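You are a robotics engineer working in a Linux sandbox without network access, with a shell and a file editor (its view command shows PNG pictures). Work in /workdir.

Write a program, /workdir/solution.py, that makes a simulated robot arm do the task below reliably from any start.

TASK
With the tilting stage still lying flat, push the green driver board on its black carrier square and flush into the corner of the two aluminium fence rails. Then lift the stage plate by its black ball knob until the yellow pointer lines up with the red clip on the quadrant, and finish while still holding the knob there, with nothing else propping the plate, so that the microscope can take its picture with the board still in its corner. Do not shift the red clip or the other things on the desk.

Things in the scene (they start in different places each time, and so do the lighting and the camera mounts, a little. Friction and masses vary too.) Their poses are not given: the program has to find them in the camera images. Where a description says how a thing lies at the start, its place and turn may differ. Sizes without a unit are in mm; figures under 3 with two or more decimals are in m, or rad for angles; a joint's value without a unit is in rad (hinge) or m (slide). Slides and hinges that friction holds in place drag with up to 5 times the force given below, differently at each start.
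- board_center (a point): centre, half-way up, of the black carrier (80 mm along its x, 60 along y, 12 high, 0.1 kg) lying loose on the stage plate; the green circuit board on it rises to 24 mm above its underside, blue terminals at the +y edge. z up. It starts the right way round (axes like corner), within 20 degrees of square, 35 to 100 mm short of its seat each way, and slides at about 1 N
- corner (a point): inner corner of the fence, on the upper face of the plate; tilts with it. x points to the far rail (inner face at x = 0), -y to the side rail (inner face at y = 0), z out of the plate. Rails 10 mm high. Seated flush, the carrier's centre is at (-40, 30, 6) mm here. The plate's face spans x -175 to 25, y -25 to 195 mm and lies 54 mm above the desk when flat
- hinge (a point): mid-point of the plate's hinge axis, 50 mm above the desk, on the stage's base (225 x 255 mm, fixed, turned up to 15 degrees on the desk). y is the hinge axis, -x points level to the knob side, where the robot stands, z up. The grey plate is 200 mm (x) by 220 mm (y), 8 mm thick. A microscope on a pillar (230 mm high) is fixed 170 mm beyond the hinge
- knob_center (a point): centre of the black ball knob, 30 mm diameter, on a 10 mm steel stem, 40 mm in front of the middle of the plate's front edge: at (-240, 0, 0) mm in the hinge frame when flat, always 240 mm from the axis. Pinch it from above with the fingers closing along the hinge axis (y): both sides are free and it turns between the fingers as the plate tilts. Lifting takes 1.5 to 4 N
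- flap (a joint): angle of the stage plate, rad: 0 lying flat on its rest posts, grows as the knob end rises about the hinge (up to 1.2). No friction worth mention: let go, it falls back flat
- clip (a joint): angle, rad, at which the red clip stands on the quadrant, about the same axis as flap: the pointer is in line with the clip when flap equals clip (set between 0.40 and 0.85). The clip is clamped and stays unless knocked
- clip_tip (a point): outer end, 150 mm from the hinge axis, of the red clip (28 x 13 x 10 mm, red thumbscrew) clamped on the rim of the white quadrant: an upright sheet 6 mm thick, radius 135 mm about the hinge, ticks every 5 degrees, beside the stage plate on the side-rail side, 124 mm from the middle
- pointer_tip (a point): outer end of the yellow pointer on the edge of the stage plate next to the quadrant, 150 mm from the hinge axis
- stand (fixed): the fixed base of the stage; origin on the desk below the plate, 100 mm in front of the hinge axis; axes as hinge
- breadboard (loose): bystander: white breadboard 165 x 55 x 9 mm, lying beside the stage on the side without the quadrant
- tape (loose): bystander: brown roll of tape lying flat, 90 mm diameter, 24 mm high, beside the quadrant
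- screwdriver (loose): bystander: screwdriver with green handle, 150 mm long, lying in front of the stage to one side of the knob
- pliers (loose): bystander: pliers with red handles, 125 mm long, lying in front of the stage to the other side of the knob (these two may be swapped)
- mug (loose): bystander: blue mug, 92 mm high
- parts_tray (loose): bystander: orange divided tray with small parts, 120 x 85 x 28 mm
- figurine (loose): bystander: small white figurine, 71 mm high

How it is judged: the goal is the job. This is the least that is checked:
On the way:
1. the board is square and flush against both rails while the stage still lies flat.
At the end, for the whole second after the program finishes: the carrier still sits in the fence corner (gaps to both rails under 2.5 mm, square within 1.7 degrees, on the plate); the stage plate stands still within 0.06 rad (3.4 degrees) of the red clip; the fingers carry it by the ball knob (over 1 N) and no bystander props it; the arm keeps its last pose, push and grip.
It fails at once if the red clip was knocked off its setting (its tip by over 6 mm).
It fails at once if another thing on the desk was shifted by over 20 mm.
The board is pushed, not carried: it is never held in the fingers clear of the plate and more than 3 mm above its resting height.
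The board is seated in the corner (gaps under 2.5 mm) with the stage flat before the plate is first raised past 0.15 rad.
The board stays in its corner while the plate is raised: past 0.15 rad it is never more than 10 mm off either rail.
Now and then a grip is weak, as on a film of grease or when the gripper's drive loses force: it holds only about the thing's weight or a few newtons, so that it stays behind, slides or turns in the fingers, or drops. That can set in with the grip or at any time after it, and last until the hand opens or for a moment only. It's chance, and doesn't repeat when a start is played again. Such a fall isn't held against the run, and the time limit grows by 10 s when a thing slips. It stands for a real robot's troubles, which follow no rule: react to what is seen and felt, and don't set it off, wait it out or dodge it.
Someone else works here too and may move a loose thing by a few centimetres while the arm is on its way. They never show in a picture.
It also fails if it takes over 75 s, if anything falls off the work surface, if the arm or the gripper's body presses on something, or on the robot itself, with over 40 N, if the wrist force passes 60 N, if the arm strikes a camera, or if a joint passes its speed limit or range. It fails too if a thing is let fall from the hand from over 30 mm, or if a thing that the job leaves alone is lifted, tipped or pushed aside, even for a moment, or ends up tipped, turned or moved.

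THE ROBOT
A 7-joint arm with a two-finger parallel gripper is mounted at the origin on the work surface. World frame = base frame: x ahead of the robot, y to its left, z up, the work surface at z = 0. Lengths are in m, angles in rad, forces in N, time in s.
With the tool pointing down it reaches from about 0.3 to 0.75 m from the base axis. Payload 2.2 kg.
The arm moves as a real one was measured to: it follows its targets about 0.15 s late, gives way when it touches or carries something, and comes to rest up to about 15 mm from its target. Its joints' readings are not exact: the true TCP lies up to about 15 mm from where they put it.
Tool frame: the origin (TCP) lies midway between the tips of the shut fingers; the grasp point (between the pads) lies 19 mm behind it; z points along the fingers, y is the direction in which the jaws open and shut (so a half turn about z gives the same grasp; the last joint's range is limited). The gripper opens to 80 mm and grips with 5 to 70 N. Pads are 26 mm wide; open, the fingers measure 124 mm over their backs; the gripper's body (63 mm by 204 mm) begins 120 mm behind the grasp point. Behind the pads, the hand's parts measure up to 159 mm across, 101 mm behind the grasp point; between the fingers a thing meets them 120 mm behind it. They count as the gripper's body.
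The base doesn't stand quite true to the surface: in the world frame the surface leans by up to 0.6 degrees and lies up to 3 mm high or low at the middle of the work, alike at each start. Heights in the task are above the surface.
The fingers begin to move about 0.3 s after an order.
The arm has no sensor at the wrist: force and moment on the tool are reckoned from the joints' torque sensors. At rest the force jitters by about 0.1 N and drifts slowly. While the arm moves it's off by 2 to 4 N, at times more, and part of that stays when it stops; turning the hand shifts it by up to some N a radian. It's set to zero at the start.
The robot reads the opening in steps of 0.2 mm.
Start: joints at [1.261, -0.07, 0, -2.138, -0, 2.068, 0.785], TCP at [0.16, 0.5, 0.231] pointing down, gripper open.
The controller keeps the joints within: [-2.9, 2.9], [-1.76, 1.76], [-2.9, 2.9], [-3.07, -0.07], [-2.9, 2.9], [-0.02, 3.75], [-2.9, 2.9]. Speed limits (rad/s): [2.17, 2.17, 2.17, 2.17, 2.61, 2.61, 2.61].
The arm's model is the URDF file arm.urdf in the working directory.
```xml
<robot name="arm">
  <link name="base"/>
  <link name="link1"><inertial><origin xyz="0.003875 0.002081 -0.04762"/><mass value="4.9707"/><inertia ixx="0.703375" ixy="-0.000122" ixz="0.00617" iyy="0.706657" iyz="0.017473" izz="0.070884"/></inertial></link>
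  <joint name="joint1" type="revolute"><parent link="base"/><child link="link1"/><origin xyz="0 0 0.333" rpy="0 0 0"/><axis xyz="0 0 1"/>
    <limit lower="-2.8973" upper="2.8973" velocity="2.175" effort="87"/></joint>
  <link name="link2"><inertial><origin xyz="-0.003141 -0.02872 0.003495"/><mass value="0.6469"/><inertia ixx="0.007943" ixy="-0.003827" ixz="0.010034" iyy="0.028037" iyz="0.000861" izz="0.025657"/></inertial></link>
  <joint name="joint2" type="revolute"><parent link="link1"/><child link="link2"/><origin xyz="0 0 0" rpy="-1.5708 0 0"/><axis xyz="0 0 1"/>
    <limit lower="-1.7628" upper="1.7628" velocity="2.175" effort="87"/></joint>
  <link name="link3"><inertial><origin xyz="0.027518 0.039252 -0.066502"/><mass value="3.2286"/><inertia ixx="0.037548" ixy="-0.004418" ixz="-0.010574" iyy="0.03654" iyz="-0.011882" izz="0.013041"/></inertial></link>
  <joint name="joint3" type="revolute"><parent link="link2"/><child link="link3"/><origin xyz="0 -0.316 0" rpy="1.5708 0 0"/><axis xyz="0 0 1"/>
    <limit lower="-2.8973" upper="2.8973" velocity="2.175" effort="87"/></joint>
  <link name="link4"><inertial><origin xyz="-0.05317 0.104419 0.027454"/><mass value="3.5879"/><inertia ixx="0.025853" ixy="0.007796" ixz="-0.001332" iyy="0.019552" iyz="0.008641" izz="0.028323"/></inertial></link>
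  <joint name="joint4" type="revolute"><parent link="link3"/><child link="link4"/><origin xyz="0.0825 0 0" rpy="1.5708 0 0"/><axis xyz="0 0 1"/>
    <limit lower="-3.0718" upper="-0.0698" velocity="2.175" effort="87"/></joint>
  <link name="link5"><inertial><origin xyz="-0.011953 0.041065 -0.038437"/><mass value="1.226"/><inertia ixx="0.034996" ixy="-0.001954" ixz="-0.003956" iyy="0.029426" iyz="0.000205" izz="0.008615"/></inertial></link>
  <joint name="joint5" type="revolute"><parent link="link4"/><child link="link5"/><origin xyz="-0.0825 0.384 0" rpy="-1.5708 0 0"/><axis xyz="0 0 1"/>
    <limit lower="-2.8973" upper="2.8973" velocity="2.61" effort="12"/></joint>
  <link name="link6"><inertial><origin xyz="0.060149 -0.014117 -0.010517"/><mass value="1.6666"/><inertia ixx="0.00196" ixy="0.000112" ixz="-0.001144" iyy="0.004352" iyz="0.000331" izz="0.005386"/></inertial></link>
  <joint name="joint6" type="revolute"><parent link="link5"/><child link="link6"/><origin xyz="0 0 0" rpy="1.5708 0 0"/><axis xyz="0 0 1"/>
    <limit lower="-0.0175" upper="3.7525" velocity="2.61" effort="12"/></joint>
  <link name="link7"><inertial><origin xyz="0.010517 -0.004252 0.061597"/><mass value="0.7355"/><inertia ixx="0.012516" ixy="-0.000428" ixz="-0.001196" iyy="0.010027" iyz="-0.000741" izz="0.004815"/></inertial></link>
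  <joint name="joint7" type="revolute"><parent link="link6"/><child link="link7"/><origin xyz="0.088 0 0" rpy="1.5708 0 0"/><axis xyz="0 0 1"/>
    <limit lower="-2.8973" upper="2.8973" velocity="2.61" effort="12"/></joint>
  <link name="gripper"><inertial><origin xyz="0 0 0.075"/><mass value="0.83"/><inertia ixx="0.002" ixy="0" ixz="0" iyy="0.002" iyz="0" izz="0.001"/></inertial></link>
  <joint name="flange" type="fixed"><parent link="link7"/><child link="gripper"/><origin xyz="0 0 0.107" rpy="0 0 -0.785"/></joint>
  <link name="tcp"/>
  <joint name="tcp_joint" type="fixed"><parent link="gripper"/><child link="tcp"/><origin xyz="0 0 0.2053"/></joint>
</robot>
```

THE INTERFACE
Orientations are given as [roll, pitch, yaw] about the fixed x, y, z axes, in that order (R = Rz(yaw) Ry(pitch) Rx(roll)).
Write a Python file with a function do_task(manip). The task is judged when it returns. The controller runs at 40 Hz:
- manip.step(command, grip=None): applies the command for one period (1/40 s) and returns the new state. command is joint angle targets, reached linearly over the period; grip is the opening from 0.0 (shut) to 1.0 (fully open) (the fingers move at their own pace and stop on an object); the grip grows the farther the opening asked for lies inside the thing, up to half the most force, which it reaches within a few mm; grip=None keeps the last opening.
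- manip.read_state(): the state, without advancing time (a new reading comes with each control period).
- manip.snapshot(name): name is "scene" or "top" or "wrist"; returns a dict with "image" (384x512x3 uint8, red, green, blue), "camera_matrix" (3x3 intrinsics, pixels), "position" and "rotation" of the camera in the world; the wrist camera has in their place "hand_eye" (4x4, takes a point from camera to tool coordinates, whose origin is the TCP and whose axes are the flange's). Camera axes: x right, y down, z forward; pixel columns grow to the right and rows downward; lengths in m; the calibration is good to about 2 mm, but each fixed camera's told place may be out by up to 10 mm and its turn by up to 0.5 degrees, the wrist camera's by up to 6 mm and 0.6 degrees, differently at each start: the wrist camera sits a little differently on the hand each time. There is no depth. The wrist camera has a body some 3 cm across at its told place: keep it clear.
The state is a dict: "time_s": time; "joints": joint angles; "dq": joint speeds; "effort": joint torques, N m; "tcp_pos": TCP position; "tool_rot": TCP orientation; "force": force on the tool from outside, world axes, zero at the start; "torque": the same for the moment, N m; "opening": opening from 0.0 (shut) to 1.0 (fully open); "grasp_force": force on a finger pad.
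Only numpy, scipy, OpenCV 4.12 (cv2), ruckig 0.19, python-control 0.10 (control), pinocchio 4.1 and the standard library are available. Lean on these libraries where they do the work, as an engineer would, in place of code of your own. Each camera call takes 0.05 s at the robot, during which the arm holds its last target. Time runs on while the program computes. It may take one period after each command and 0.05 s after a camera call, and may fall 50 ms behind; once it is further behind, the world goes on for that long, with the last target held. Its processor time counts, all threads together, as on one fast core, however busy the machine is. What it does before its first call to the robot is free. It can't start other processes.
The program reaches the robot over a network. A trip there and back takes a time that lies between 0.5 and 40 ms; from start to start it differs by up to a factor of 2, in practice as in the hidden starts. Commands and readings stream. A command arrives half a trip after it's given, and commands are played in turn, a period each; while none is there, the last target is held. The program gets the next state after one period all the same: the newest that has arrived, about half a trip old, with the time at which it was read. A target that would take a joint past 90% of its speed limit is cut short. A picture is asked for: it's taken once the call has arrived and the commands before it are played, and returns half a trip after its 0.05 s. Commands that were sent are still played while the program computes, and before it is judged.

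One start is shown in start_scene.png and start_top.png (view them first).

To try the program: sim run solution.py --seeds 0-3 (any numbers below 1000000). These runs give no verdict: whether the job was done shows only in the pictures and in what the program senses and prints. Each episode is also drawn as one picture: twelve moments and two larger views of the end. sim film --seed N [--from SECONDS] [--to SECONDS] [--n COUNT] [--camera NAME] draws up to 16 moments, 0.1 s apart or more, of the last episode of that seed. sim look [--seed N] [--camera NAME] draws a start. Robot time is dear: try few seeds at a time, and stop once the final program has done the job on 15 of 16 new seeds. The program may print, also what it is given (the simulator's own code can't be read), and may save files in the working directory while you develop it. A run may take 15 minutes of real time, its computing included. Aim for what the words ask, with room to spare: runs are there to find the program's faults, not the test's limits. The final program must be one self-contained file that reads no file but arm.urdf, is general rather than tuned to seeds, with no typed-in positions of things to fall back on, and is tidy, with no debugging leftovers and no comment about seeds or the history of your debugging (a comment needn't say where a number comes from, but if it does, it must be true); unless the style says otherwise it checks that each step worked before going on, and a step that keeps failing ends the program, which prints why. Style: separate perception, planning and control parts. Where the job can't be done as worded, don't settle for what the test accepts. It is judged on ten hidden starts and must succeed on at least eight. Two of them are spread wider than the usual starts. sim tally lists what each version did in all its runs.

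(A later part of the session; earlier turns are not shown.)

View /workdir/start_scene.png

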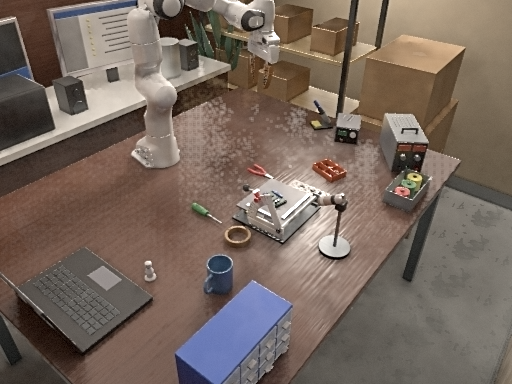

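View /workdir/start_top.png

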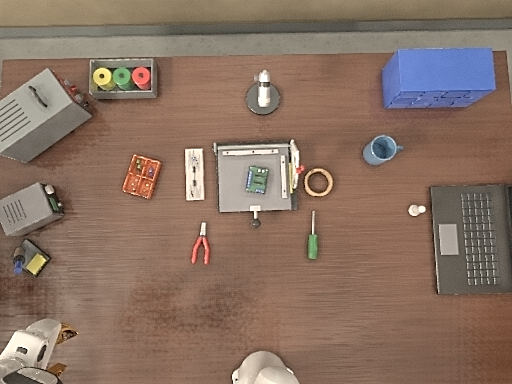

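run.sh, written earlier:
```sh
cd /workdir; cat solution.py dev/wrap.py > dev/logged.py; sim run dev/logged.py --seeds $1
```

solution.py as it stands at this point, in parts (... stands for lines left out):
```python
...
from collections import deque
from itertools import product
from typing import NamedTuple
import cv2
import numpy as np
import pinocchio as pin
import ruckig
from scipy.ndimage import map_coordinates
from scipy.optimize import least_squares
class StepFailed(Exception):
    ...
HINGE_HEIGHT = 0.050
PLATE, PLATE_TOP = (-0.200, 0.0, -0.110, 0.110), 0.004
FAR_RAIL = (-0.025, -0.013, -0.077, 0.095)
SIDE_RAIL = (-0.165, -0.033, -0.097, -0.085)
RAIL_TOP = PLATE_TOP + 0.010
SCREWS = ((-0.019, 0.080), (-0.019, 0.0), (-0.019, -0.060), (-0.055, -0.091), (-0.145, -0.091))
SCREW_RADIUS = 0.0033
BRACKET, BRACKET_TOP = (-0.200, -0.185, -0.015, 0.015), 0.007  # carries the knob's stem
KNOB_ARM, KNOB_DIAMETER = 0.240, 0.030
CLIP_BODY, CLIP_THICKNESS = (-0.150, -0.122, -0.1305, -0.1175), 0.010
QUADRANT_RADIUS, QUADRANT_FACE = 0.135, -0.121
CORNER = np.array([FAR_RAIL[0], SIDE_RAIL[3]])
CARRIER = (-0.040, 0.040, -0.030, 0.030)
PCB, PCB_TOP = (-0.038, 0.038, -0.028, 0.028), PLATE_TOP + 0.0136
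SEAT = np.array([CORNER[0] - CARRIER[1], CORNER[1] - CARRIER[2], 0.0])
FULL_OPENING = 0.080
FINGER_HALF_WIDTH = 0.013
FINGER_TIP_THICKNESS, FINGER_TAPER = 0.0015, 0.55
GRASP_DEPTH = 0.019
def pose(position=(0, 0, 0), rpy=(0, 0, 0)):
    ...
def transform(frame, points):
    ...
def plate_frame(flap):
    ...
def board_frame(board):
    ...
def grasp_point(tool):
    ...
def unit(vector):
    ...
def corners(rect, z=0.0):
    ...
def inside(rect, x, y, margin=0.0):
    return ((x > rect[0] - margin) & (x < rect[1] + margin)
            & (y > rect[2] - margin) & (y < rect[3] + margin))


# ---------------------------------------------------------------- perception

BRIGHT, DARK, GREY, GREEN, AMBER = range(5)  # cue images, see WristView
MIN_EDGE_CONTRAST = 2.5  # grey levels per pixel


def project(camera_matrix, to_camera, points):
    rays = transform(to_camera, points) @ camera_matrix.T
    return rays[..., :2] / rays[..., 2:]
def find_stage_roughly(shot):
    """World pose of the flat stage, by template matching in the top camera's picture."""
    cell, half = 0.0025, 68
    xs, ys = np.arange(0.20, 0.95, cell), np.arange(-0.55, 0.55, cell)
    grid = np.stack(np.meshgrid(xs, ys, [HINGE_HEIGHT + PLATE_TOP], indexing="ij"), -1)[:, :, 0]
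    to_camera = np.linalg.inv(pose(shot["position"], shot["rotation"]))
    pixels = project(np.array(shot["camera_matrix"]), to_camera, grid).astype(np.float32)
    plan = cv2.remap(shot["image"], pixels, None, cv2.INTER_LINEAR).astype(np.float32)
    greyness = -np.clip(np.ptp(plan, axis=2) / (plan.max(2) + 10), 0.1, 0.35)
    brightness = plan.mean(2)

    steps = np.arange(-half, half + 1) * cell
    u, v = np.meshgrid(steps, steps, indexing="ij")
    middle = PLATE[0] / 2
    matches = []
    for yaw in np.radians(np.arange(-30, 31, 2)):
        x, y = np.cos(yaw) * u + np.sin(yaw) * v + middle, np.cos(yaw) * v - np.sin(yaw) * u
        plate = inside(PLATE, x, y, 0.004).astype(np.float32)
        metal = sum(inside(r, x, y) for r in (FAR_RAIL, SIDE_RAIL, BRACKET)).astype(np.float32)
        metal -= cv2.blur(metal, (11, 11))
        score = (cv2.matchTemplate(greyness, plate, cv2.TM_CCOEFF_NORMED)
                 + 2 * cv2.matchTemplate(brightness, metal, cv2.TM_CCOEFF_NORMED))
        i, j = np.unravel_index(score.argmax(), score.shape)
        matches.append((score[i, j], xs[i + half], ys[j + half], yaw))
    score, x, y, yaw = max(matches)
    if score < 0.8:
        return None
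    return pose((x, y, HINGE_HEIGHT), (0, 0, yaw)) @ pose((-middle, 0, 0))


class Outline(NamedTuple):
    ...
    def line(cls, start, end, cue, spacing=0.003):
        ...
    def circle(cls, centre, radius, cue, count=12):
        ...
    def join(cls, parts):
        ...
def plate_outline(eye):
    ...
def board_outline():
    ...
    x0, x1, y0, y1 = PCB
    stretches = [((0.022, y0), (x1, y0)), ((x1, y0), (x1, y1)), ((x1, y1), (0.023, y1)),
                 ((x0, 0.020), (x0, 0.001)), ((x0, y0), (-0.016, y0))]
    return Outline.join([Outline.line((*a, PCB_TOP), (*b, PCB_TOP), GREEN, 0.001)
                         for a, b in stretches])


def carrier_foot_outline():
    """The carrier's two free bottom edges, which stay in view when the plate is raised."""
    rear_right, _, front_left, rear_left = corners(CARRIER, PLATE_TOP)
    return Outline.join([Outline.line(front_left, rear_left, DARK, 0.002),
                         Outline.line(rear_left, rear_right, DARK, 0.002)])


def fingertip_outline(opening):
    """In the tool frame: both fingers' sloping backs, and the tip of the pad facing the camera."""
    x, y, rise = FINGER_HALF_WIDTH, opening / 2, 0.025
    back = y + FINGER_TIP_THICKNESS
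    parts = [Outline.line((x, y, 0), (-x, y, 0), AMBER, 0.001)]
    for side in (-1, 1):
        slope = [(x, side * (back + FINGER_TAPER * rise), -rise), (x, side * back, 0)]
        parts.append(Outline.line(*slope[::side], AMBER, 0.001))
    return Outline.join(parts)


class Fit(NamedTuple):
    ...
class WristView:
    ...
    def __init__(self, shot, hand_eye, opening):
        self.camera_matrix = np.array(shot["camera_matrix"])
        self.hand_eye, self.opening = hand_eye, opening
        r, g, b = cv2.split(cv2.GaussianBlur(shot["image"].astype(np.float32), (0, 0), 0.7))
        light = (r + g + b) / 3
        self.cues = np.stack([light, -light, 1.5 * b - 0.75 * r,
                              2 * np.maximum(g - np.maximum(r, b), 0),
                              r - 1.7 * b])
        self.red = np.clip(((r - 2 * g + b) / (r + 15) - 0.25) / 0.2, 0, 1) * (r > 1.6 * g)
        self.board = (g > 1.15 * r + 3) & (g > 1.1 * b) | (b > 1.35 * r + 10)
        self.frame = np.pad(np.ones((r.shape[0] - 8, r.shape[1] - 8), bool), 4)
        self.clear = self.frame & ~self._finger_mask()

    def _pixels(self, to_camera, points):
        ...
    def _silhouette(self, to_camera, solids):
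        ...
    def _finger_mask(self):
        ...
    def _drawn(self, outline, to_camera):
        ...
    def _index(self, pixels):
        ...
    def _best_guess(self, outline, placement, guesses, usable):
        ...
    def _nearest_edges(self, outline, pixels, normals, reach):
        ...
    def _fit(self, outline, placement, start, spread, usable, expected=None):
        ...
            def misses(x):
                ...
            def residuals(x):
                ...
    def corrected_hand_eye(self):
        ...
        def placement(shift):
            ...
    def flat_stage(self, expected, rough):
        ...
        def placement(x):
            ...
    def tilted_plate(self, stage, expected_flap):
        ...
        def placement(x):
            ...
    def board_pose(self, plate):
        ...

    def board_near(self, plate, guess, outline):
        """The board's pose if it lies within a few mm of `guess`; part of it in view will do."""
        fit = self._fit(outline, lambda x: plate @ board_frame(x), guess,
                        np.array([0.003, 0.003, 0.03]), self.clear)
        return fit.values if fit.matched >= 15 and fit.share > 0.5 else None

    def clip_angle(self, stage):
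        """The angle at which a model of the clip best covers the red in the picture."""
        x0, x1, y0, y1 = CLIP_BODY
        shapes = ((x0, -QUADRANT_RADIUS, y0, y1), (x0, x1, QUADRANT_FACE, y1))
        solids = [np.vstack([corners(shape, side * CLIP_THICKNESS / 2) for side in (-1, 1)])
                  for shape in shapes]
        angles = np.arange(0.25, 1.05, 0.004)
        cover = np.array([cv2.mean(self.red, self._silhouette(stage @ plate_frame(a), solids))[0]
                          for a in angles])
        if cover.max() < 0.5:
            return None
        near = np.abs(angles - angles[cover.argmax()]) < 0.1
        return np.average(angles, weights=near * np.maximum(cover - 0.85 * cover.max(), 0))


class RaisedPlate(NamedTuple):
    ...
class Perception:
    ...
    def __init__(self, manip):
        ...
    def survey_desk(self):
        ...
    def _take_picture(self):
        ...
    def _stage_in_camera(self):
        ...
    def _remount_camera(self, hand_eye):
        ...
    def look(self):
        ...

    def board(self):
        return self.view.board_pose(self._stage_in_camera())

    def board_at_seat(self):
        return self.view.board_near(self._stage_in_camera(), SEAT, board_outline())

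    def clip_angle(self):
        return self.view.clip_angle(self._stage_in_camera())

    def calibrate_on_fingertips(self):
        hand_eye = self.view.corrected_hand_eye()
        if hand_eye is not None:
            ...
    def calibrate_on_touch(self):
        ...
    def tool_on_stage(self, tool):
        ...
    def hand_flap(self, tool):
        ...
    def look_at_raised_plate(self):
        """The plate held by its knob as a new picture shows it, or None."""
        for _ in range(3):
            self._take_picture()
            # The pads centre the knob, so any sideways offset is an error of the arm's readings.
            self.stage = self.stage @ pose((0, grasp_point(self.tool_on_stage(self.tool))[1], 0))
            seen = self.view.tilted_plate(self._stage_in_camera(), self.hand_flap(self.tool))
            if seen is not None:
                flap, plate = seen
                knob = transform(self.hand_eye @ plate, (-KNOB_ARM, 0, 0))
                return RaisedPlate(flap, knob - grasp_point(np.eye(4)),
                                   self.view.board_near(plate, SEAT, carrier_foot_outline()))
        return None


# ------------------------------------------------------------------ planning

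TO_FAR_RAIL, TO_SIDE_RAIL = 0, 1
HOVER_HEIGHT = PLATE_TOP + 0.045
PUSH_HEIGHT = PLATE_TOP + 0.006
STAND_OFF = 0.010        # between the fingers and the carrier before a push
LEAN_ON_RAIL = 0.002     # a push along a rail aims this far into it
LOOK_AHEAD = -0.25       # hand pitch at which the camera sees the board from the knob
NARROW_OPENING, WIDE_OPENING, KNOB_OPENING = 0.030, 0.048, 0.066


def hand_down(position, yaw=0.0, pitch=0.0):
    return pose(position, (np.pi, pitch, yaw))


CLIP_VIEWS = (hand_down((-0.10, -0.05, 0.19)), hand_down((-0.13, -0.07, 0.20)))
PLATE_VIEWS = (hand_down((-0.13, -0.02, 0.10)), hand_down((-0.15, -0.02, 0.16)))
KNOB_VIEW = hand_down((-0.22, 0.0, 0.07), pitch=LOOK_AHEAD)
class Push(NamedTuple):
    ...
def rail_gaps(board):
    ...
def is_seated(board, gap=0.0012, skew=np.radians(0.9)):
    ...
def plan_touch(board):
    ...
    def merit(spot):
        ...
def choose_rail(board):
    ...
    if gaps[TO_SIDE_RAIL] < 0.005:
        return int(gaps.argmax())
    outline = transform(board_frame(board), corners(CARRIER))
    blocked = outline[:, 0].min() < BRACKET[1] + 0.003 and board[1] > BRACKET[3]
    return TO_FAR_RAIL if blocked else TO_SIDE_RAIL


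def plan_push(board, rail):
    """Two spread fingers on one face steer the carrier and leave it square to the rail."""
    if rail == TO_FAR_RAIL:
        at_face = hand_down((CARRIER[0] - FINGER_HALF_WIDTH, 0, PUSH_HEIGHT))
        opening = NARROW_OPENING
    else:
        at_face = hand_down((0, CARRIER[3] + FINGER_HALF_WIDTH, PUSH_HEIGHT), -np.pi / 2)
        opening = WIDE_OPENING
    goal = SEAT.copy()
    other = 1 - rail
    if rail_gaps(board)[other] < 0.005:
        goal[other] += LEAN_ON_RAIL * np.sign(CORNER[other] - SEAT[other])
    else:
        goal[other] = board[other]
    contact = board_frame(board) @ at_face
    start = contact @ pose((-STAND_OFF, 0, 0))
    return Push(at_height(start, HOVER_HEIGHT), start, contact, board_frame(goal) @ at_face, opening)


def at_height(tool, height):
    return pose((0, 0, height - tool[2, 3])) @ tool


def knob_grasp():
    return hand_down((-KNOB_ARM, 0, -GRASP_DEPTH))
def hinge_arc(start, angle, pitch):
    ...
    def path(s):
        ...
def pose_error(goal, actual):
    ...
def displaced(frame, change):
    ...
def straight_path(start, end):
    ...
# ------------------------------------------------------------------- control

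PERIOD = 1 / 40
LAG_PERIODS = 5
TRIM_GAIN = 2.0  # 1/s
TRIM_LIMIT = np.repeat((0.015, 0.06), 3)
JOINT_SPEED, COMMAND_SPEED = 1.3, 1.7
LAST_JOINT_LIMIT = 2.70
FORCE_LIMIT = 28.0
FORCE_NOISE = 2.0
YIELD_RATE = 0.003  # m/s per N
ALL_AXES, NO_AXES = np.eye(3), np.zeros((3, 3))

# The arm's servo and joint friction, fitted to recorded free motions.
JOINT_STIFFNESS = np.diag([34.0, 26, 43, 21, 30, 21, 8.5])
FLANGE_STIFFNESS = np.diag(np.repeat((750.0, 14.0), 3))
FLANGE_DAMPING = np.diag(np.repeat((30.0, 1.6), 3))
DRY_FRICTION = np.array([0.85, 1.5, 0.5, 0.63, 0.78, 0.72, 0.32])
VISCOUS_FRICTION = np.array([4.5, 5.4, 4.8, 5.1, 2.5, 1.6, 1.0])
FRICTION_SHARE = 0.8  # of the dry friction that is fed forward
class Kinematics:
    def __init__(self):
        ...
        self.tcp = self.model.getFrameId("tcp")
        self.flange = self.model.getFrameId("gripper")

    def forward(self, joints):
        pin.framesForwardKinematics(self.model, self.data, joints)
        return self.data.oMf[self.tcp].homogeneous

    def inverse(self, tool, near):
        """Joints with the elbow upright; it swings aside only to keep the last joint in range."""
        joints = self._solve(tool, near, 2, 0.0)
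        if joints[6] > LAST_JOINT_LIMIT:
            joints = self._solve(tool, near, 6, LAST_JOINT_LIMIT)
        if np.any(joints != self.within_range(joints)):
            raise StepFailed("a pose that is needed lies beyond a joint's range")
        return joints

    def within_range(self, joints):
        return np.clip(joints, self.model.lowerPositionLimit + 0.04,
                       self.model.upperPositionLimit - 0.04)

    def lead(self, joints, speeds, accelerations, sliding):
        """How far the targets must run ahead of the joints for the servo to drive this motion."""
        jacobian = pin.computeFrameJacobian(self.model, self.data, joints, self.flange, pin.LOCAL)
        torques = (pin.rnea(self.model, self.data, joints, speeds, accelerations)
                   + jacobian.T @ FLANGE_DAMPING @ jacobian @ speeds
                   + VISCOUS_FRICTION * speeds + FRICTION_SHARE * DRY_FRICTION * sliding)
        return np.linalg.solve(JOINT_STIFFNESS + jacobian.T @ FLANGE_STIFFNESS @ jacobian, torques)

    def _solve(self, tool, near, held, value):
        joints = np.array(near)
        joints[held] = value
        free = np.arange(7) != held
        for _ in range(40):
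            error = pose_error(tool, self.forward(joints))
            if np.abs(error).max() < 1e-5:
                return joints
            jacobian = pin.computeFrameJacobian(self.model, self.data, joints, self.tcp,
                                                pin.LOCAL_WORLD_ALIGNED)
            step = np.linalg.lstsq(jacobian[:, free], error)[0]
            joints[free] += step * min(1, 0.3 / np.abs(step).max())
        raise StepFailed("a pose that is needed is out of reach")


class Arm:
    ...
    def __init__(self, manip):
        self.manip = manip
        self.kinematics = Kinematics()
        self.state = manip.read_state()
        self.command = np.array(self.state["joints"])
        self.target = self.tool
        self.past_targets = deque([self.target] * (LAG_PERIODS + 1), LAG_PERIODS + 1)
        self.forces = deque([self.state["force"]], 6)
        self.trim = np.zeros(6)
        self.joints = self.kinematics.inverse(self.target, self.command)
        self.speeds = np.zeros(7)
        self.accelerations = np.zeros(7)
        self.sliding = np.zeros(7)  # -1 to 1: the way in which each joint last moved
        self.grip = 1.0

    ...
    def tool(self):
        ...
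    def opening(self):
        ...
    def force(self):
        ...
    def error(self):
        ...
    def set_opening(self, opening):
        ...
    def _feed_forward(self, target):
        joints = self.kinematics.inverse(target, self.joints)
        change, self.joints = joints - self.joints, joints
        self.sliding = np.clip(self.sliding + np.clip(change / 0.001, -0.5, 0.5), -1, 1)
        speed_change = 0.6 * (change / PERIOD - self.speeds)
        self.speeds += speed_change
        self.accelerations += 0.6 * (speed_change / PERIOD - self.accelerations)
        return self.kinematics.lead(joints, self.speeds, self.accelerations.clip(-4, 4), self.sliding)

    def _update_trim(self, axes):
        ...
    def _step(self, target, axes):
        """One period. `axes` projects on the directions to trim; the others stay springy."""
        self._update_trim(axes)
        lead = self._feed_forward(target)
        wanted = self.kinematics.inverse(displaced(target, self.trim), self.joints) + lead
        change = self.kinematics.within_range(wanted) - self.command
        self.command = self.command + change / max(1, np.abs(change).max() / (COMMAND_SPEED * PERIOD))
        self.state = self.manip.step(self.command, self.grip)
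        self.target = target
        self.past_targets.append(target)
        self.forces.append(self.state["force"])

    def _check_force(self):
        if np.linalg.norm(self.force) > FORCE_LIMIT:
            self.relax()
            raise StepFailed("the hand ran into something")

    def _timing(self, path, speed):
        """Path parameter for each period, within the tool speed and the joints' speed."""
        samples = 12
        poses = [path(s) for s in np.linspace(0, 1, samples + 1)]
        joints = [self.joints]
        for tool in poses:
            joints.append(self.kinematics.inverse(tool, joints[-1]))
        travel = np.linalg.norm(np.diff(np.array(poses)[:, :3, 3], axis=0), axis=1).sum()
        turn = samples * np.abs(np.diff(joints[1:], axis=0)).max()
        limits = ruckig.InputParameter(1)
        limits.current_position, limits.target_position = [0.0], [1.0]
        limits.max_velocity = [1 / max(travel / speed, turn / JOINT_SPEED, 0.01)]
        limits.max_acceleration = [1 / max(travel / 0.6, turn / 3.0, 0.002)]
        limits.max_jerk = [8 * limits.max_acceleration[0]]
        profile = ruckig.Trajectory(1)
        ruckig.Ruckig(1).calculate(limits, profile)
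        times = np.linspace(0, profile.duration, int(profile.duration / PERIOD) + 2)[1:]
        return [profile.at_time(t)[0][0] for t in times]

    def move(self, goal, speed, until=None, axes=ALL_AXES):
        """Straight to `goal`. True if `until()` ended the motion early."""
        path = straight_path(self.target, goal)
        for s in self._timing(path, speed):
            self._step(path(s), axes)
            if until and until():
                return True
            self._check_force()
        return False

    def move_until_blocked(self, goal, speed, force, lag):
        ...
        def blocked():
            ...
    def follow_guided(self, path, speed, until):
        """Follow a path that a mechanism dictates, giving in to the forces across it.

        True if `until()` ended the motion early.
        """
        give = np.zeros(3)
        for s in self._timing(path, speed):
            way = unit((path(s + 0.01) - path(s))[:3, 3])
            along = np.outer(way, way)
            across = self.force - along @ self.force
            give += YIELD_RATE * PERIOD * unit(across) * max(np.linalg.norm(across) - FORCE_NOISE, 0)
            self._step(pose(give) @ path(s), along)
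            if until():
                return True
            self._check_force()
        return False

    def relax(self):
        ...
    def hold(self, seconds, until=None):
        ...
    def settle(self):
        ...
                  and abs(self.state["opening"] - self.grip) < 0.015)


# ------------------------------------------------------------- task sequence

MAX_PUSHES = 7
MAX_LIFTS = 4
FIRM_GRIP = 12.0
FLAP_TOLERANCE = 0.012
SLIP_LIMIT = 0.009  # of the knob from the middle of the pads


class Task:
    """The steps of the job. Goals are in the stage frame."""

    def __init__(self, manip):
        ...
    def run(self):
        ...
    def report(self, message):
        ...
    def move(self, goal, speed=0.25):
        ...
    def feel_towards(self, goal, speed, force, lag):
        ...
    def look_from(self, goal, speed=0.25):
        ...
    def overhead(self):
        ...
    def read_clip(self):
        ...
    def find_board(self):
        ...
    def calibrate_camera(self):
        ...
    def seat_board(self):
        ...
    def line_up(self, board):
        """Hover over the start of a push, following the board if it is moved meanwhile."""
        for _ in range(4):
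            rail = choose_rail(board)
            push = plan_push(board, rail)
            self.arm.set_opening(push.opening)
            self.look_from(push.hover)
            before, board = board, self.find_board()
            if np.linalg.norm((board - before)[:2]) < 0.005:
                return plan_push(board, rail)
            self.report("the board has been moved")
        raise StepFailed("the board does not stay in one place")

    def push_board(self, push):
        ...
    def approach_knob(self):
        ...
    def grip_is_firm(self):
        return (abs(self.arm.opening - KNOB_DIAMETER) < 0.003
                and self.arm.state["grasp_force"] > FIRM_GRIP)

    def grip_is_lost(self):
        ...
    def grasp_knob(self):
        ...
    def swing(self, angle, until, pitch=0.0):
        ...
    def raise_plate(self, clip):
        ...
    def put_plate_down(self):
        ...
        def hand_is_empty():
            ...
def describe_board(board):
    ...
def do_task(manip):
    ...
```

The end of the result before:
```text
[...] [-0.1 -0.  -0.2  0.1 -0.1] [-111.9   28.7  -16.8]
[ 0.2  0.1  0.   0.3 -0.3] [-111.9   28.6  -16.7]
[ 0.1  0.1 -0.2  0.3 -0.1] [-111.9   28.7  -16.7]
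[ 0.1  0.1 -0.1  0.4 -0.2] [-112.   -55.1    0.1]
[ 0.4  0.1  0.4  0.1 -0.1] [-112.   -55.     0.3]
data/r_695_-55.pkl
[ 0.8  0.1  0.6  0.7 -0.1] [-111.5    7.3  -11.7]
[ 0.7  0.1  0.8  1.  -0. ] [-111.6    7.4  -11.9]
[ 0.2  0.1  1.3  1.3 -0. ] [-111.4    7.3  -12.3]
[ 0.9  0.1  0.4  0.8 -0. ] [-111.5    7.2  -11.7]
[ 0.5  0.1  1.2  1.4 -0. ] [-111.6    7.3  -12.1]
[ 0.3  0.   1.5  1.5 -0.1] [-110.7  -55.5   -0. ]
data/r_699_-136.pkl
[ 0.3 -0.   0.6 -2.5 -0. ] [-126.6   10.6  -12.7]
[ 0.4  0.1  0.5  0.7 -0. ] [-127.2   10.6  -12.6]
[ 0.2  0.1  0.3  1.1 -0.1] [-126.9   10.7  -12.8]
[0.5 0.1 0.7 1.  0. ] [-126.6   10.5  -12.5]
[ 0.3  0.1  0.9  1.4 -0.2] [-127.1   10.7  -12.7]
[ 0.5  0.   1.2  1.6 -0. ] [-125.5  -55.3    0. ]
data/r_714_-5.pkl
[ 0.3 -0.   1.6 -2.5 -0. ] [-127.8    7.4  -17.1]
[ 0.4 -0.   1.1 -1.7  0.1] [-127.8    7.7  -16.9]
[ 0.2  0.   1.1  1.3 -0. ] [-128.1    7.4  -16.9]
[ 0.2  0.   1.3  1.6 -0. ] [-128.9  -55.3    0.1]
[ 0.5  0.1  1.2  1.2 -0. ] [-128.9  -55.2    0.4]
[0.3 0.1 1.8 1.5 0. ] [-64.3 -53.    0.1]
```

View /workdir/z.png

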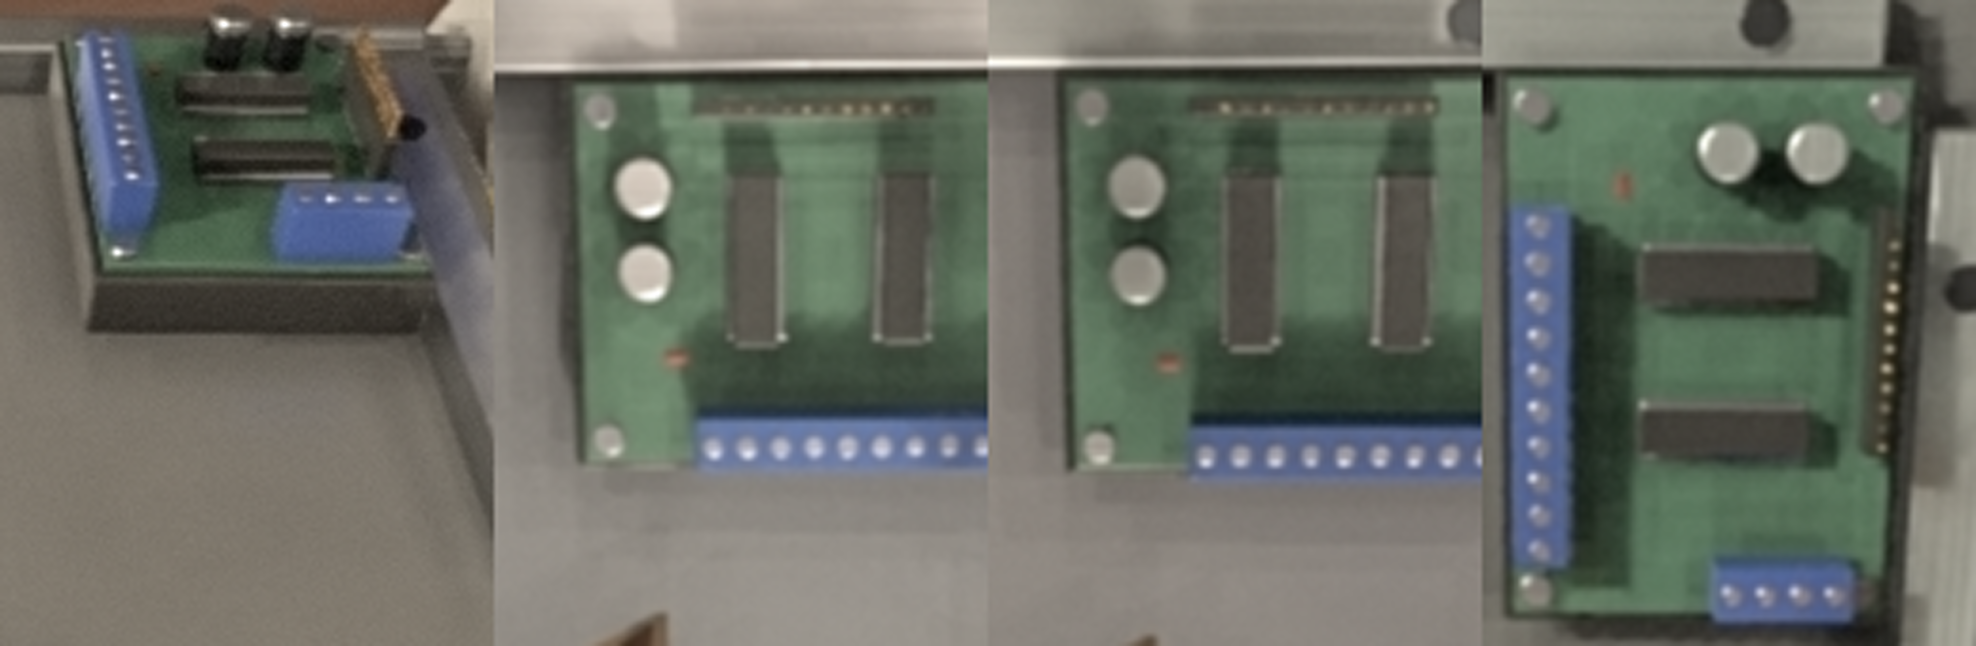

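```bash
cd /workdir; python3 - <<'E'
s=open('solution.py').read()
def rep(a,b,n=1):
    global s
    assert s.count(a)==n,a
    s=s.replace(a,b)
def between(a,b,new):
    global s
    i=s.index(a);j=s.index(b,i) if b else len(s);s=s[:i]+new+s[j:]
rep('GREEN, AMBER = range(5)','GREEN, AMBER, BLUE = range(6)')
rep('r - 1.7 * b])','r - 1.7 * b, b - g])')
between('def carrier_foot_outline','def fingertip_outline','''def raised_board_outline():
    """Edges that stay clear at a grazing view: the carrier's rear foot and the terminals' top."""
    rear_right, _, _, rear_left = corners(CARRIER, PLATE_TOP)
    return Outline.join([Outline.line(rear_left, rear_right, DARK, 0.002),
                         Outline.line(*corners(TERMINALS, TERMINALS_TOP)[:2], BLUE, 0.002)])


''')
rep('carrier_foot_outline()','raised_board_outline()')
rep('SEAT = np','TERMINALS, TERMINALS_TOP = (-0.029, 0.020, 0.020, 0.0275), PLATE_TOP + 0.0236\nSEAT = np')
between('        fit = self._fit(outline, lambda x: plate','    def clip_angle','''        def placement(x):  # with a scale, as the apparent size varies a little between pictures
            return plate @ board_frame(x) @ np.diag((x[3], x[3], 1, 1))

        spread = np.array([0.003, 0.003, 0.03, 0.01])
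        fit = self._fit(outline, placement, (*guess, 1.0), spread, self.clear)
        return fit.values[:3] if fit.matched >= 15 and fit.share > 0.5 else None

''')
rep('''(abs(self.arm.opening - KNOB_DIAMETER) < 0.003
''','''(-PAD_GIVE < self.arm.opening - KNOB_DIAMETER < 0.003
''')
rep('FIRM_GRIP = 12.0\n','FIRM_GRIP = 12.0\nPAD_GIVE = 0.007    # in a firm grip the opening reads less than the thing measures\n')
# swivel
rep('LAST_JOINT_LIMIT = 2.70\n','')
rep('NARROW_OPENING, WIDE','LAST_JOINT_LIMIT = 2.76\nNARROW_OPENING, WIDE')
between('    def inverse(','    def within_range','''    def inverse(self, tool, near, swivel):
        """Joints for a tool pose, with the third joint (the elbow's swivel) given."""
        joints = self._solve(tool, near, 2, swivel)
        if np.any(joints != self.within_range(joints)):
            raise StepFailed("a pose that is needed lies beyond a joint's range")
        return joints

    def swivel_for(self, tool, near):
        """The elbow stays upright unless it must swing aside to keep the last joint in range."""
        joints = self._solve(tool, near, 2, 0.0)
        if joints[6] > LAST_JOINT_LIMIT:
            joints = self._solve(tool, joints, 6, LAST_JOINT_LIMIT)
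        return joints[2]

''')
rep('self.kinematics.inverse(self.target, self.command)','self.kinematics.inverse(self.target, self.command, self.swivel)')
rep('        self.trim = np.zeros(6)\n','        self.trim = np.zeros(6)\n        self.swivel = 0.0\n')
rep('inverse(target, self.joints)','inverse(target, self.joints, self.swivel)')
rep('''        wanted = self.kinematics.inverse(displaced(target, self.trim), self.joints) + lead
''','''        wanted = self.joints + lead + self.kinematics.nudge(self.joints, self.trim)
''')
between('    def _solve(','class Arm','''    def nudge(self, joints, change, held=2):
        """The joint motion, with one joint held, that makes a small change of the tool's pose."""
        jacobian = pin.computeFrameJacobian(self.model, self.data, joints, self.tcp,
                                            pin.LOCAL_WORLD_ALIGNED)
        return np.linalg.lstsq(jacobian * (np.arange(7) != held), change)[0]

    def _solve(self, tool, near, held, value):
        joints = np.array(near)
        joints[held] = value
        for _ in range(40):
            error = pose_error(tool, self.forward(joints))
            if np.abs(error).max() < 1e-5:
                return joints
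            step = self.nudge(joints, error, held)
            joints += step * min(1, 0.3 / np.abs(step).max())
        raise StepFailed("a pose that is needed is out of reach")


''')
between('    def _timing','        travel =','''    def _timing(self, path, speed, end_swivel):
        """Path parameter for each period, within the tool speed and the joints' speed."""
        samples = 12
        poses = [path(s) for s in np.linspace(0, 1, samples + 1)]
        joints = [self.joints]
        for tool, swivel in zip(poses, np.linspace(self.swivel, end_swivel, samples + 1)):
            joints.append(self.kinematics.inverse(tool, joints[-1], swivel))
''')
rep('''        for s in self._timing(path, speed):
            self._step(path(s), axes)''','''        swivels = (self.swivel, self.kinematics.swivel_for(goal, self.joints))
        for s in self._timing(path, speed, swivels[1]):
            self.swivel = np.interp(s, (0, 1), swivels)
            self._step(path(s), axes)''')
rep('self._timing(path, speed):','self._timing(path, speed, self.swivel):')
between('def plan_push','def at_height','''def least_side_push_turn(stage, board):
    """The most negative turn from square that the last joint allows a push to the side rail."""
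    x, y, _ = transform(stage @ board_frame(board), (0, 2 * CARRIER[3], 0))
    last_joint = 0.75 * np.pi + np.arctan2(y, x) - np.arctan2(stage[1, 0], stage[0, 0])
    return min(last_joint - LAST_JOINT_LIMIT, 0.0)


def plan_push(stage, board, rail):
    """Two spread fingers on one face steer the carrier and leave it square to the rail."""
    if rail == TO_FAR_RAIL:
        face, heading, opening = (CARRIER[0], 0, PUSH_HEIGHT), 0.0, NARROW_OPENING
        turn = board[2]
    else:
        face, heading, opening = (0, CARRIER[3], PUSH_HEIGHT), -np.pi / 2, WIDE_OPENING
        turn = max(board[2], least_side_push_turn(stage, board))
    goal = SEAT.copy()
    other = 1 - rail
    if rail_gaps(board)[other] < 0.005:
        goal[other] += LEAN_ON_RAIL * np.sign(CORNER[other] - SEAT[other])
    else:
        goal[other] = board[other]

    def at_face(carrier, hand_turn, gap=0.0):
        behind = FINGER_HALF_WIDTH + gap + opening / 2 * np.tan(hand_turn - carrier[2])
        middle = transform(board_frame(carrier), face)
        return hand_down(middle, heading + hand_turn) @ pose((-behind, 0, 0))

    start = at_face(board, turn, STAND_OFF)
    return Push(at_height(start, HOVER_HEIGHT), start, at_face(board, turn), at_face(goal, 0.0),
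                opening)


''')
rep('plan_push(board, rail)','plan_push(self.eyes.stage, board, rail)',2)
rep('LEAN_ON_RAIL = 0.002','LEAN_ON_RAIL = 0.004')
open('solution.py','w').write(s)
E
sed -i 's/carrier_foot_outline/raised_board_outline/' dev/show.py; python3 dev/show.py data/r_695_-135.pkl | tail -2;python3 dev/show.py data/r_714_-5.pkl | cut -d B -f2
cat > dev/reach.py <<'E'
import sys;sys.path[:0]=['.']
from solution import *
np.set_printoptions(precision=2,suppress=True,linewidth=200)
k=Kinematics()
class M:
    def read_state(s):
        q=np.array([1.261,-0.07,0,-2.138,0,2.068,0.785]);T=k.forward(q);return dict(joints=q,tcp_pos=T[:3,3],tool_rot=pin.rpy.matrixToRpy(T[:3,:3]),force=np.zeros(3))
for x,y,yaw,by in product((.63,.77),(-.25,.25),(-.27,.27),(-.36,.36)):
    S=pose((x-.1,y,.05),(0,0,yaw))@pose((.1,0,0));a=Arm(M());b=np.array([-.11,.045,by]);p=plan_push(S,b,1);p2=plan_push(S,np.array([-.14,-.055,0]),0)
    Q=[];t=0
    try:
      for g in [CLIP_VIEWS[0],plan_touch(b),PLATE_VIEWS[0],*p[:4],at_height(p.end,.05),*p2[:4],KNOB_VIEW,knob_grasp(),hinge_arc(knob_grasp(),.4,LOOK_AHEAD)(1)]:
        g=S@g;sw=k.swivel_for(g,a.joints);path=straight_path(a.target,g);t+=len(a._timing(path,.25,sw))/40
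        for s in np.linspace(0,1,10):a.joints=k.inverse(path(s),a.joints,a.swivel+s*(sw-a.swivel));Q.append(a.joints)
        a.swivel=sw;a.target=g
      print(x,y,yaw,by,round(t,1),np.min(Q,0),np.max(Q,0))
    except StepFailed as e:print(x,y,yaw,by,e,len(Q))
E
python3 dev/reach.py
```

```text
37.0 flap 0.6910195792407378 0.6803287561502394 (200, 0.79) the board is -0.2 mm off the far rail, -0.5 mm off the side rail, 0.1 degrees off square (54, 1.0) (array([  0.08,  -0.06, -17.39]), 'clip-flap', np.float64(0.020156573295481928))
38.0 flap 0.6729501995238527 0.6623801027997451 (205, 0.81) the board is -0.1 mm off the far rail, -0.5 mm off the side rail, 0.1 degrees off square (54, 1.0) (array([ -0.01,  -0.33, -17.05]), 'clip-flap', np.float64(0.03411056212951735))
 [-128.14    8.01  -17.05] (97, 0.89) 0.7717279635779973
 None (9, 0.09) None
 None (0, 0.0) None
 [-128.16    8.04  -16.96] (97, 0.93) 0.7761326038410695
 [-128.34    7.78  -16.94] (120, 0.94) None
 [-129.38  -54.97    0.08] (120, 0.94) None
 [-129.31  -54.93    0.32] (115, 0.9) 0.7773521437300649
 [-64.75 -52.59   0.08] (118, 0.92) 0.776189197018952
 [-64.95 -52.48   0.05] (120, 0.94) None
 [-65.29 -54.88   0.11] (117, 0.91) None
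 None (0, 0.0) None
 [-65.14 -54.91   0.29] (115, 0.9) 0.7776749959443143
 None (0, 0.0) None
 [-65.04 -54.86   0.17] (116, 0.91) 0.7775333733101941
 None (0, 0.0) None
 [-65.03 -54.88   0.09] (118, 0.92) 0.7769257358793397
 None (0, 0.0) None
 [-64.99 -54.88   0.18] (117, 0.91) 0.7774011963972887
0.63 -0.25 -0.27 -0.36 18.1 [-0.58 -0.63 -0.   -2.72 -0.    1.99  0.43] [ 1.26  0.33  0.   -1.86  0.14  2.74  2.71]
0.63 -0.25 -0.27 0.36 17.5 [-0.58 -0.63 -0.   -2.72 -0.    1.99  0.43] [ 1.26  0.32  0.   -1.86  0.14  2.74  2.16]
0.63 -0.25 0.27 -0.36 18.2 [-0.67 -0.59 -0.   -2.62 -0.    1.97 -0.45] [ 1.26  0.4   0.   -1.76  0.37  2.6   2.15]
0.63 -0.25 0.27 0.36 17.6 [-0.67 -0.59 -0.   -2.62 -0.    1.97 -0.45] [ 1.26  0.4   0.   -1.76  0.37  2.6   1.62]
0.63 0.25 -0.27 -0.36 15.9 [ 0.37 -0.19 -1.03 -2.51 -0.37  2.03  0.79] [ 1.4   0.79  0.   -1.71  0.74  2.6   2.76]
0.63 0.25 -0.27 0.36 15.7 [ 0.37 -0.19 -0.99 -2.51 -0.37  2.03  0.79] [ 1.38  0.46  0.   -1.87  0.44  2.6   2.77]
0.63 0.25 0.27 -0.36 16.2 [ 0.34 -0.22 -0.02 -2.72 -0.14  2.01  0.79] [ 1.26  0.41  0.   -1.93  0.01  2.74  2.76]
0.63 0.25 0.27 0.36 15.8 [ 0.34 -0.22 -0.   -2.72 -0.14  2.01  0.79] [ 1.26  0.32  0.   -1.93  0.    2.74  2.51]
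0.77 -0.25 -0.27 -0.36 18.5 [-0.46 -0.46 -0.   -2.51 -0.    1.79  0.48] [ 1.26  0.71  0.   -1.21  0.06  2.67  2.75]
0.77 -0.25 -0.27 0.36 18.0 [-0.46 -0.46 -0.   -2.51 -0.    1.79  0.48] [ 1.26  0.66  0.   -1.21  0.06  2.67  2.25]
0.77 -0.25 0.27 -0.36 19.2 [-0.53 -0.43 -0.   -2.49 -0.    1.71 -0.24] [ 1.26  0.77  0.   -1.01  0.3   2.51  2.21]
0.77 -0.25 0.27 0.36 18.6 [-0.53 -0.43 -0.   -2.49 -0.    1.71 -0.24] [ 1.26  0.77  0.   -1.01  0.3   2.51  1.71]
0.77 0.25 -0.27 -0.36 16.7 [ 0.3  -0.11 -1.28 -2.18 -0.3   1.61  0.79] [ 1.26  1.3   0.   -0.89  1.18  2.51  2.76]
0.77 0.25 -0.27 0.36 16.0 [ 0.3  -0.11 -0.56 -2.18 -0.3   1.87  0.79] [ 1.26  0.83  0.   -1.22  0.39  2.51  2.76]
0.77 0.25 0.27 -0.36 16.9 [ 0.27 -0.1  -0.   -2.31 -0.06  1.81  0.71] [ 1.26  0.76  0.   -1.28  0.    2.67  2.76]
0.77 0.25 0.27 0.36 16.5 [ 0.27 -0.1  -0.   -2.31 -0.06  1.81  0.71] [ 1.26  0.66  0.   -1.28  0.    2.67  2.43]
```

```bash
cd /workdir; mkdir -p looks; for s in $(seq 10 57); do f=$(sim look --seed $s --camera top | awk '{print $2}'); mv $f looks/$s.png; done
cat > dev/t4.py <<'E'
import sys,pickle,glob;sys.path[:0]=['.','dev']
import numpy as np,cv2
src=open('solution.py').read().replace("    if score < 0.8:","    print('%.2f'%score,end=' ')\n    if score < 0.8:");exec(src)
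sh=pickle.load(open('data/r_714_-5.pkl','rb'))[0][0];o=[]
for s in range(10,58):
    im=cv2.imread(f'looks/{s}.png');print(s,end=' ');S=find_stage_roughly(dict(sh,image=im[...,::-1].copy()));print(np.round(S[:2,3],2),round(np.degrees(np.arctan2(S[1,0],S[0,0]))),end='\n' if s%3==0 else ' | ')
    g=np.stack(np.meshgrid(np.linspace(.05,-.29,200),np.linspace(.15,-.19,200),[.004],indexing='ij'),-1)[:,:,0]
    r=cv2.remap(im,project(sh['camera_matrix'],np.linalg.inv(pose(sh['position'],sh['rotation']))@S,g).astype(np.float32),None,cv2.INTER_CUBIC);cv2.putText(r,str(s),(3,195),0,.6,(0,255,255));o.append(r)
cv2.imwrite('z.png',np.vstack([np.hstack(o[k:k+8]) for k in range(0,48,8)]))
E
python3 dev/t4.py
```

View /workdir/z.png

```text
10 1.29 [ 0.69 -0.08] -12 | 11 1.30 [ 0.65 -0.13] -14 | 12 1.36 [0.67 0.07] -10
13 1.41 [ 0.7  -0.06] -8 | 14 1.30 [0.69 0.1 ] 8 | 15 1.35 [0.71 0.02] -14
16 1.34 [ 0.66 -0.13] -4 | 17 1.41 [ 0.7  -0.04] -6 | 18 1.18 [ 0.7  -0.01] -14
19 1.44 [ 0.67 -0.02] -14 | 20 1.33 [ 0.69 -0.03] 0 | 21 1.24 [ 0.68 -0.03] -12
22 1.38 [ 0.71 -0.09] 4 | 23 1.34 [ 0.7  -0.04] -14 | 24 1.22 [ 0.7  -0.04] -2
25 1.28 [ 0.72 -0.02] -2 | 26 1.32 [0.71 0.04] 4 | 27 1.24 [ 0.72 -0.06] -8
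28 1.33 [0.69 0.04] -14 | 29 1.30 [0.69 0.05] -6 | 30 1.36 [ 0.68 -0.05] 4
31 1.22 [ 0.68 -0.03] -4 | 32 1.47 [ 0.69 -0.02] -4 | 33 1.42 [ 0.68 -0.1 ] -10
34 1.47 [0.67 0.09] 2 | 35 1.39 [0.67 0.09] 12 | 36 1.38 [0.67 0.  ] -4
37 1.33 [ 0.68 -0.03] 6 | 38 1.42 [ 0.73 -0.03] 2 | 39 1.34 [ 0.68 -0.1 ] -6
40 1.26 [ 0.68 -0.03] -12 | 41 1.49 [0.72 0.12] 8 | 42 1.45 [0.71 0.01] 2
43 1.35 [ 0.71 -0.01] 8 | 44 1.25 [0.68 0.06] 14 | 45 1.46 [0.67 0.09] 8
46 1.30 [0.72 0.  ] 4 | 47 1.27 [ 0.72 -0.01] -10 | 48 1.24 [0.72 0.11] 4
49 1.38 [ 0.7  -0.01] 4 | 50 1.33 [0.71 0.06] 12 | 51 1.40 [ 0.69 -0.1 ] -10
52 1.30 [ 0.68 -0.06] -14 | 53 1.41 [0.68 0.16] 12 | 54 1.31 [0.68 0.03] 2
55 1.26 [0.72 0.02] -10 | 56 1.28 [ 0.71 -0.01] 8 | 57 1.38 [ 0.71 -0.05] -6
```

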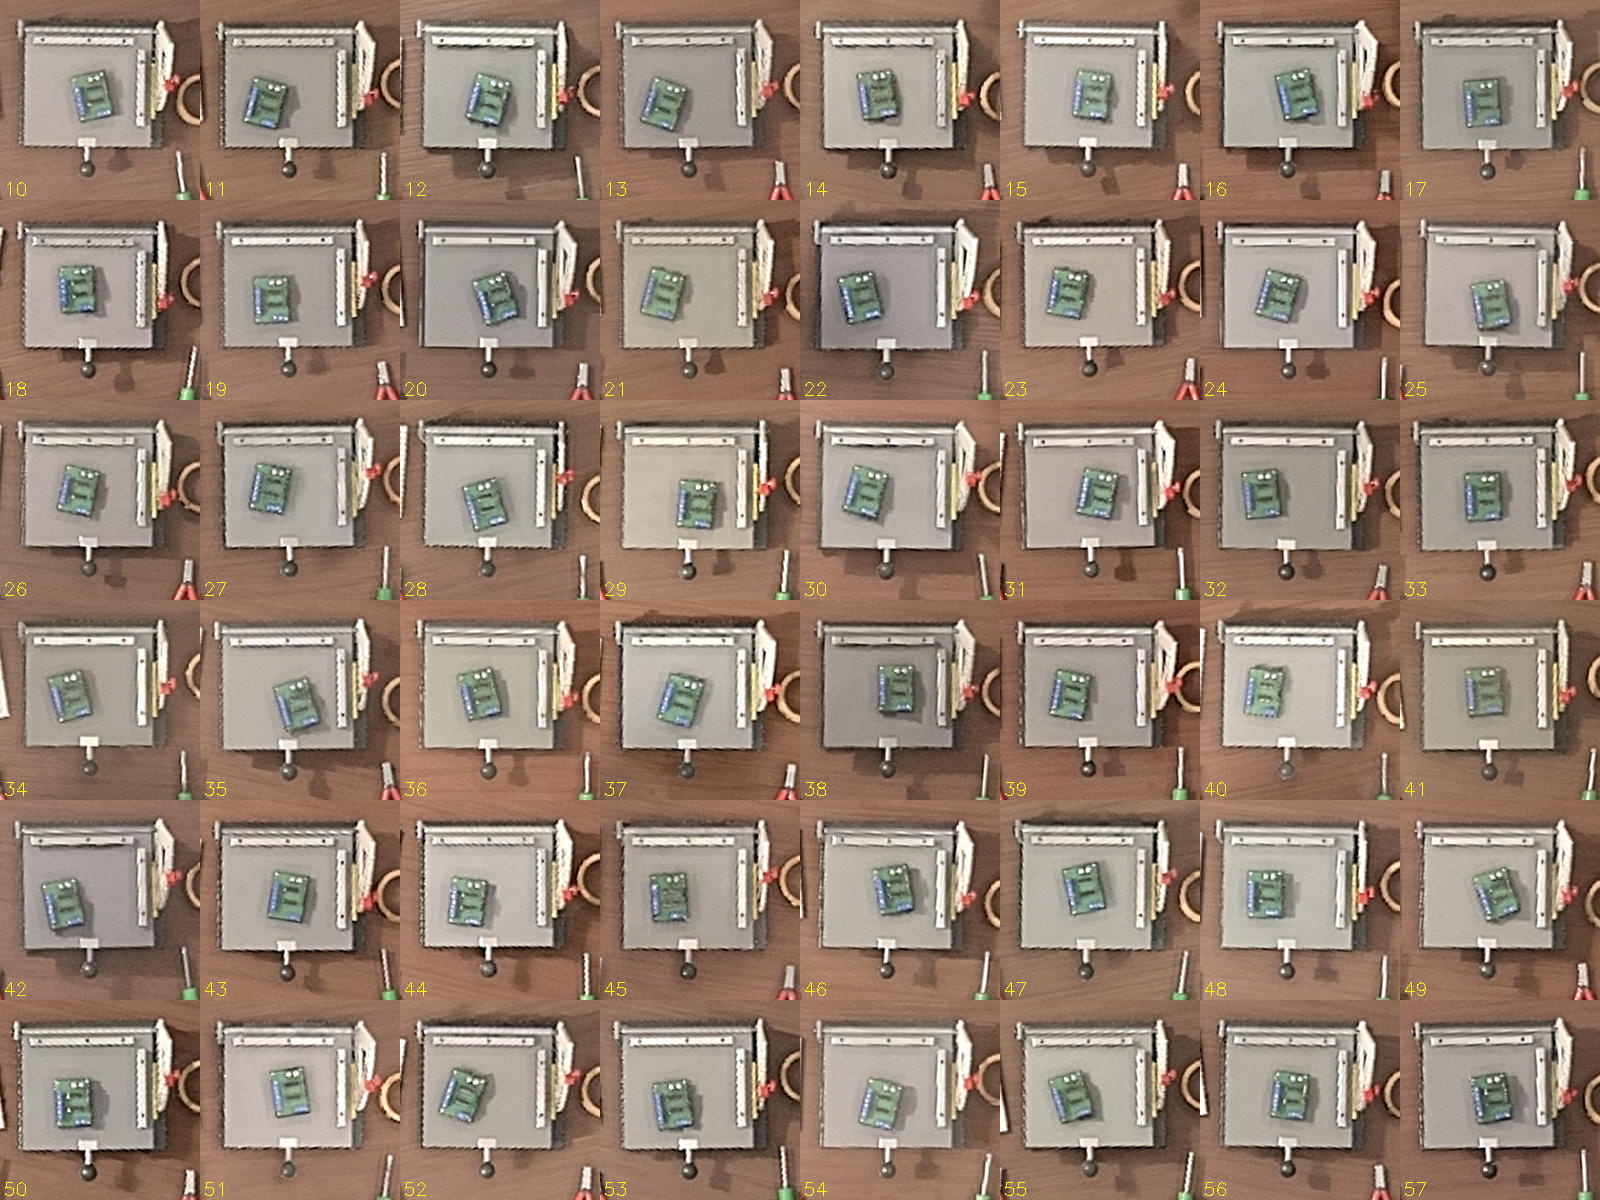

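```bash
cd /workdir; sh dev/run.sh 11-12; sh dev/run.sh 35
```

```text
seed 11: ran (33.93 s, 0.37 s of it while the program computed)
  peaks (forces smoothed over 0.04 s; joint_speed as a share of its limit): {'wrist_N': 8.07, 'joint_speed': 0.52}
  printed:
      3.0 s  the clip stands at 0.507 rad
      8.2 s  the board is 68.9 mm off the far rail, 106.2 mm off the side rail, -14.0 degrees off square
     17.0 s  the board is 59.1 mm off the far rail, -0.1 mm off the side rail, -0.1 degrees off square
     24.8 s  the board is -0.1 mm off the far rail, -0.1 mm off the side rail, 0.1 degrees off square
     32.4 s  holding the plate at 0.510 rad; the board is 4.0 mm off the far rail, 0.4 mm off the side rail, 0.8 degrees off square
    HE [ 6.1438 -1.3252 -0.1171]
    data/r_652_-114.pkl
seed 12: ran (74.37 s, 0.49 s of it while the program computed)
  peaks (forces smoothed over 0.04 s; joint_speed as a share of its limit): {'wrist_N': 8.45, 'joint_speed': 0.51}
  printed:
      2.7 s  the clip stands at 0.565 rad
      8.6 s  the board is 63.1 mm off the far rail, 64.7 mm off the side rail, -14.3 degrees off square
     16.4 s  the board is 53.1 mm off the far rail, 0.1 mm off the side rail, 0.1 degrees off square
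     24.1 s  the board is 0.0 mm off the far rail, -0.0 mm off the side rail, 0.1 degrees off square
     30.8 s  the board has left the corner
     36.3 s  the board is -0.0 mm off the far rail, 0.3 mm off the side rail, 0.3 degrees off square
     42.9 s  the board has left the corner
     48.4 s  the board is -0.1 mm off the far rail, 0.3 mm off the side rail, 0.1 degrees off square
     55.0 s  the board has left the corner
     60.6 s  the board is -0.0 mm off the far rail, 0.3 mm off the side rail, 0.2 degrees off square
     67.2 s  the board has left the corner
    Traceback (most recent call last):
      File "/workdir/dev/logged.py", line 1100, in do_task
        try: m.task.run()
             ~~~~~~~~~~^^
      File "/workdir/dev/logged.py", line 884, in run
        raise StepFailed(f"the plate was not held at the clip in {MAX_LIFTS} tries")
    program.StepFailed: the plate was not held at the clip in 4 tries
    
    HE [-1.6305  0.7239  5.9903]
    data/r_678_75.pkl
seed 11 drawn, picture: /workdir/pics/film_9_11.png
seed 12 drawn, picture: /workdir/pics/film_9_12.png
2 run
seed 35: ran (8.14 s, 0.55 s of it while the program computed)
  peaks (forces smoothed over 0.04 s; joint_speed as a share of its limit): {'wrist_N': 8.79, 'joint_speed': 0.45}
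  printed:
      2.7 s  the clip stands at 0.794 rad
    Traceback (most recent call last):
      File "/workdir/dev/logged.py", line 1100, in do_task
        try: m.task.run()
             ~~~~~~~~~~^^
      File "/workdir/dev/logged.py", line 877, in run
        self.calibrate_camera()
        ~~~~~~~~~~~~~~~~~~~~~^^
      File "/workdir/dev/logged.py", line 937, in calibrate_camera
        self.eyes.look()
        ~~~~~~~~~~~~~~^^
      File "/workdir/dev/logged.py", line 443, in look
        raise StepFailed("the wrist camera does not show the plate lying flat")
    program.StepFailed: the wrist camera does not show the plate lying flat
    
    HE [0. 0. 0.]
    data/r_682_98.pkl
seed 35 drawn, picture: /workdir/pics/film_10_35.png
1 run
```

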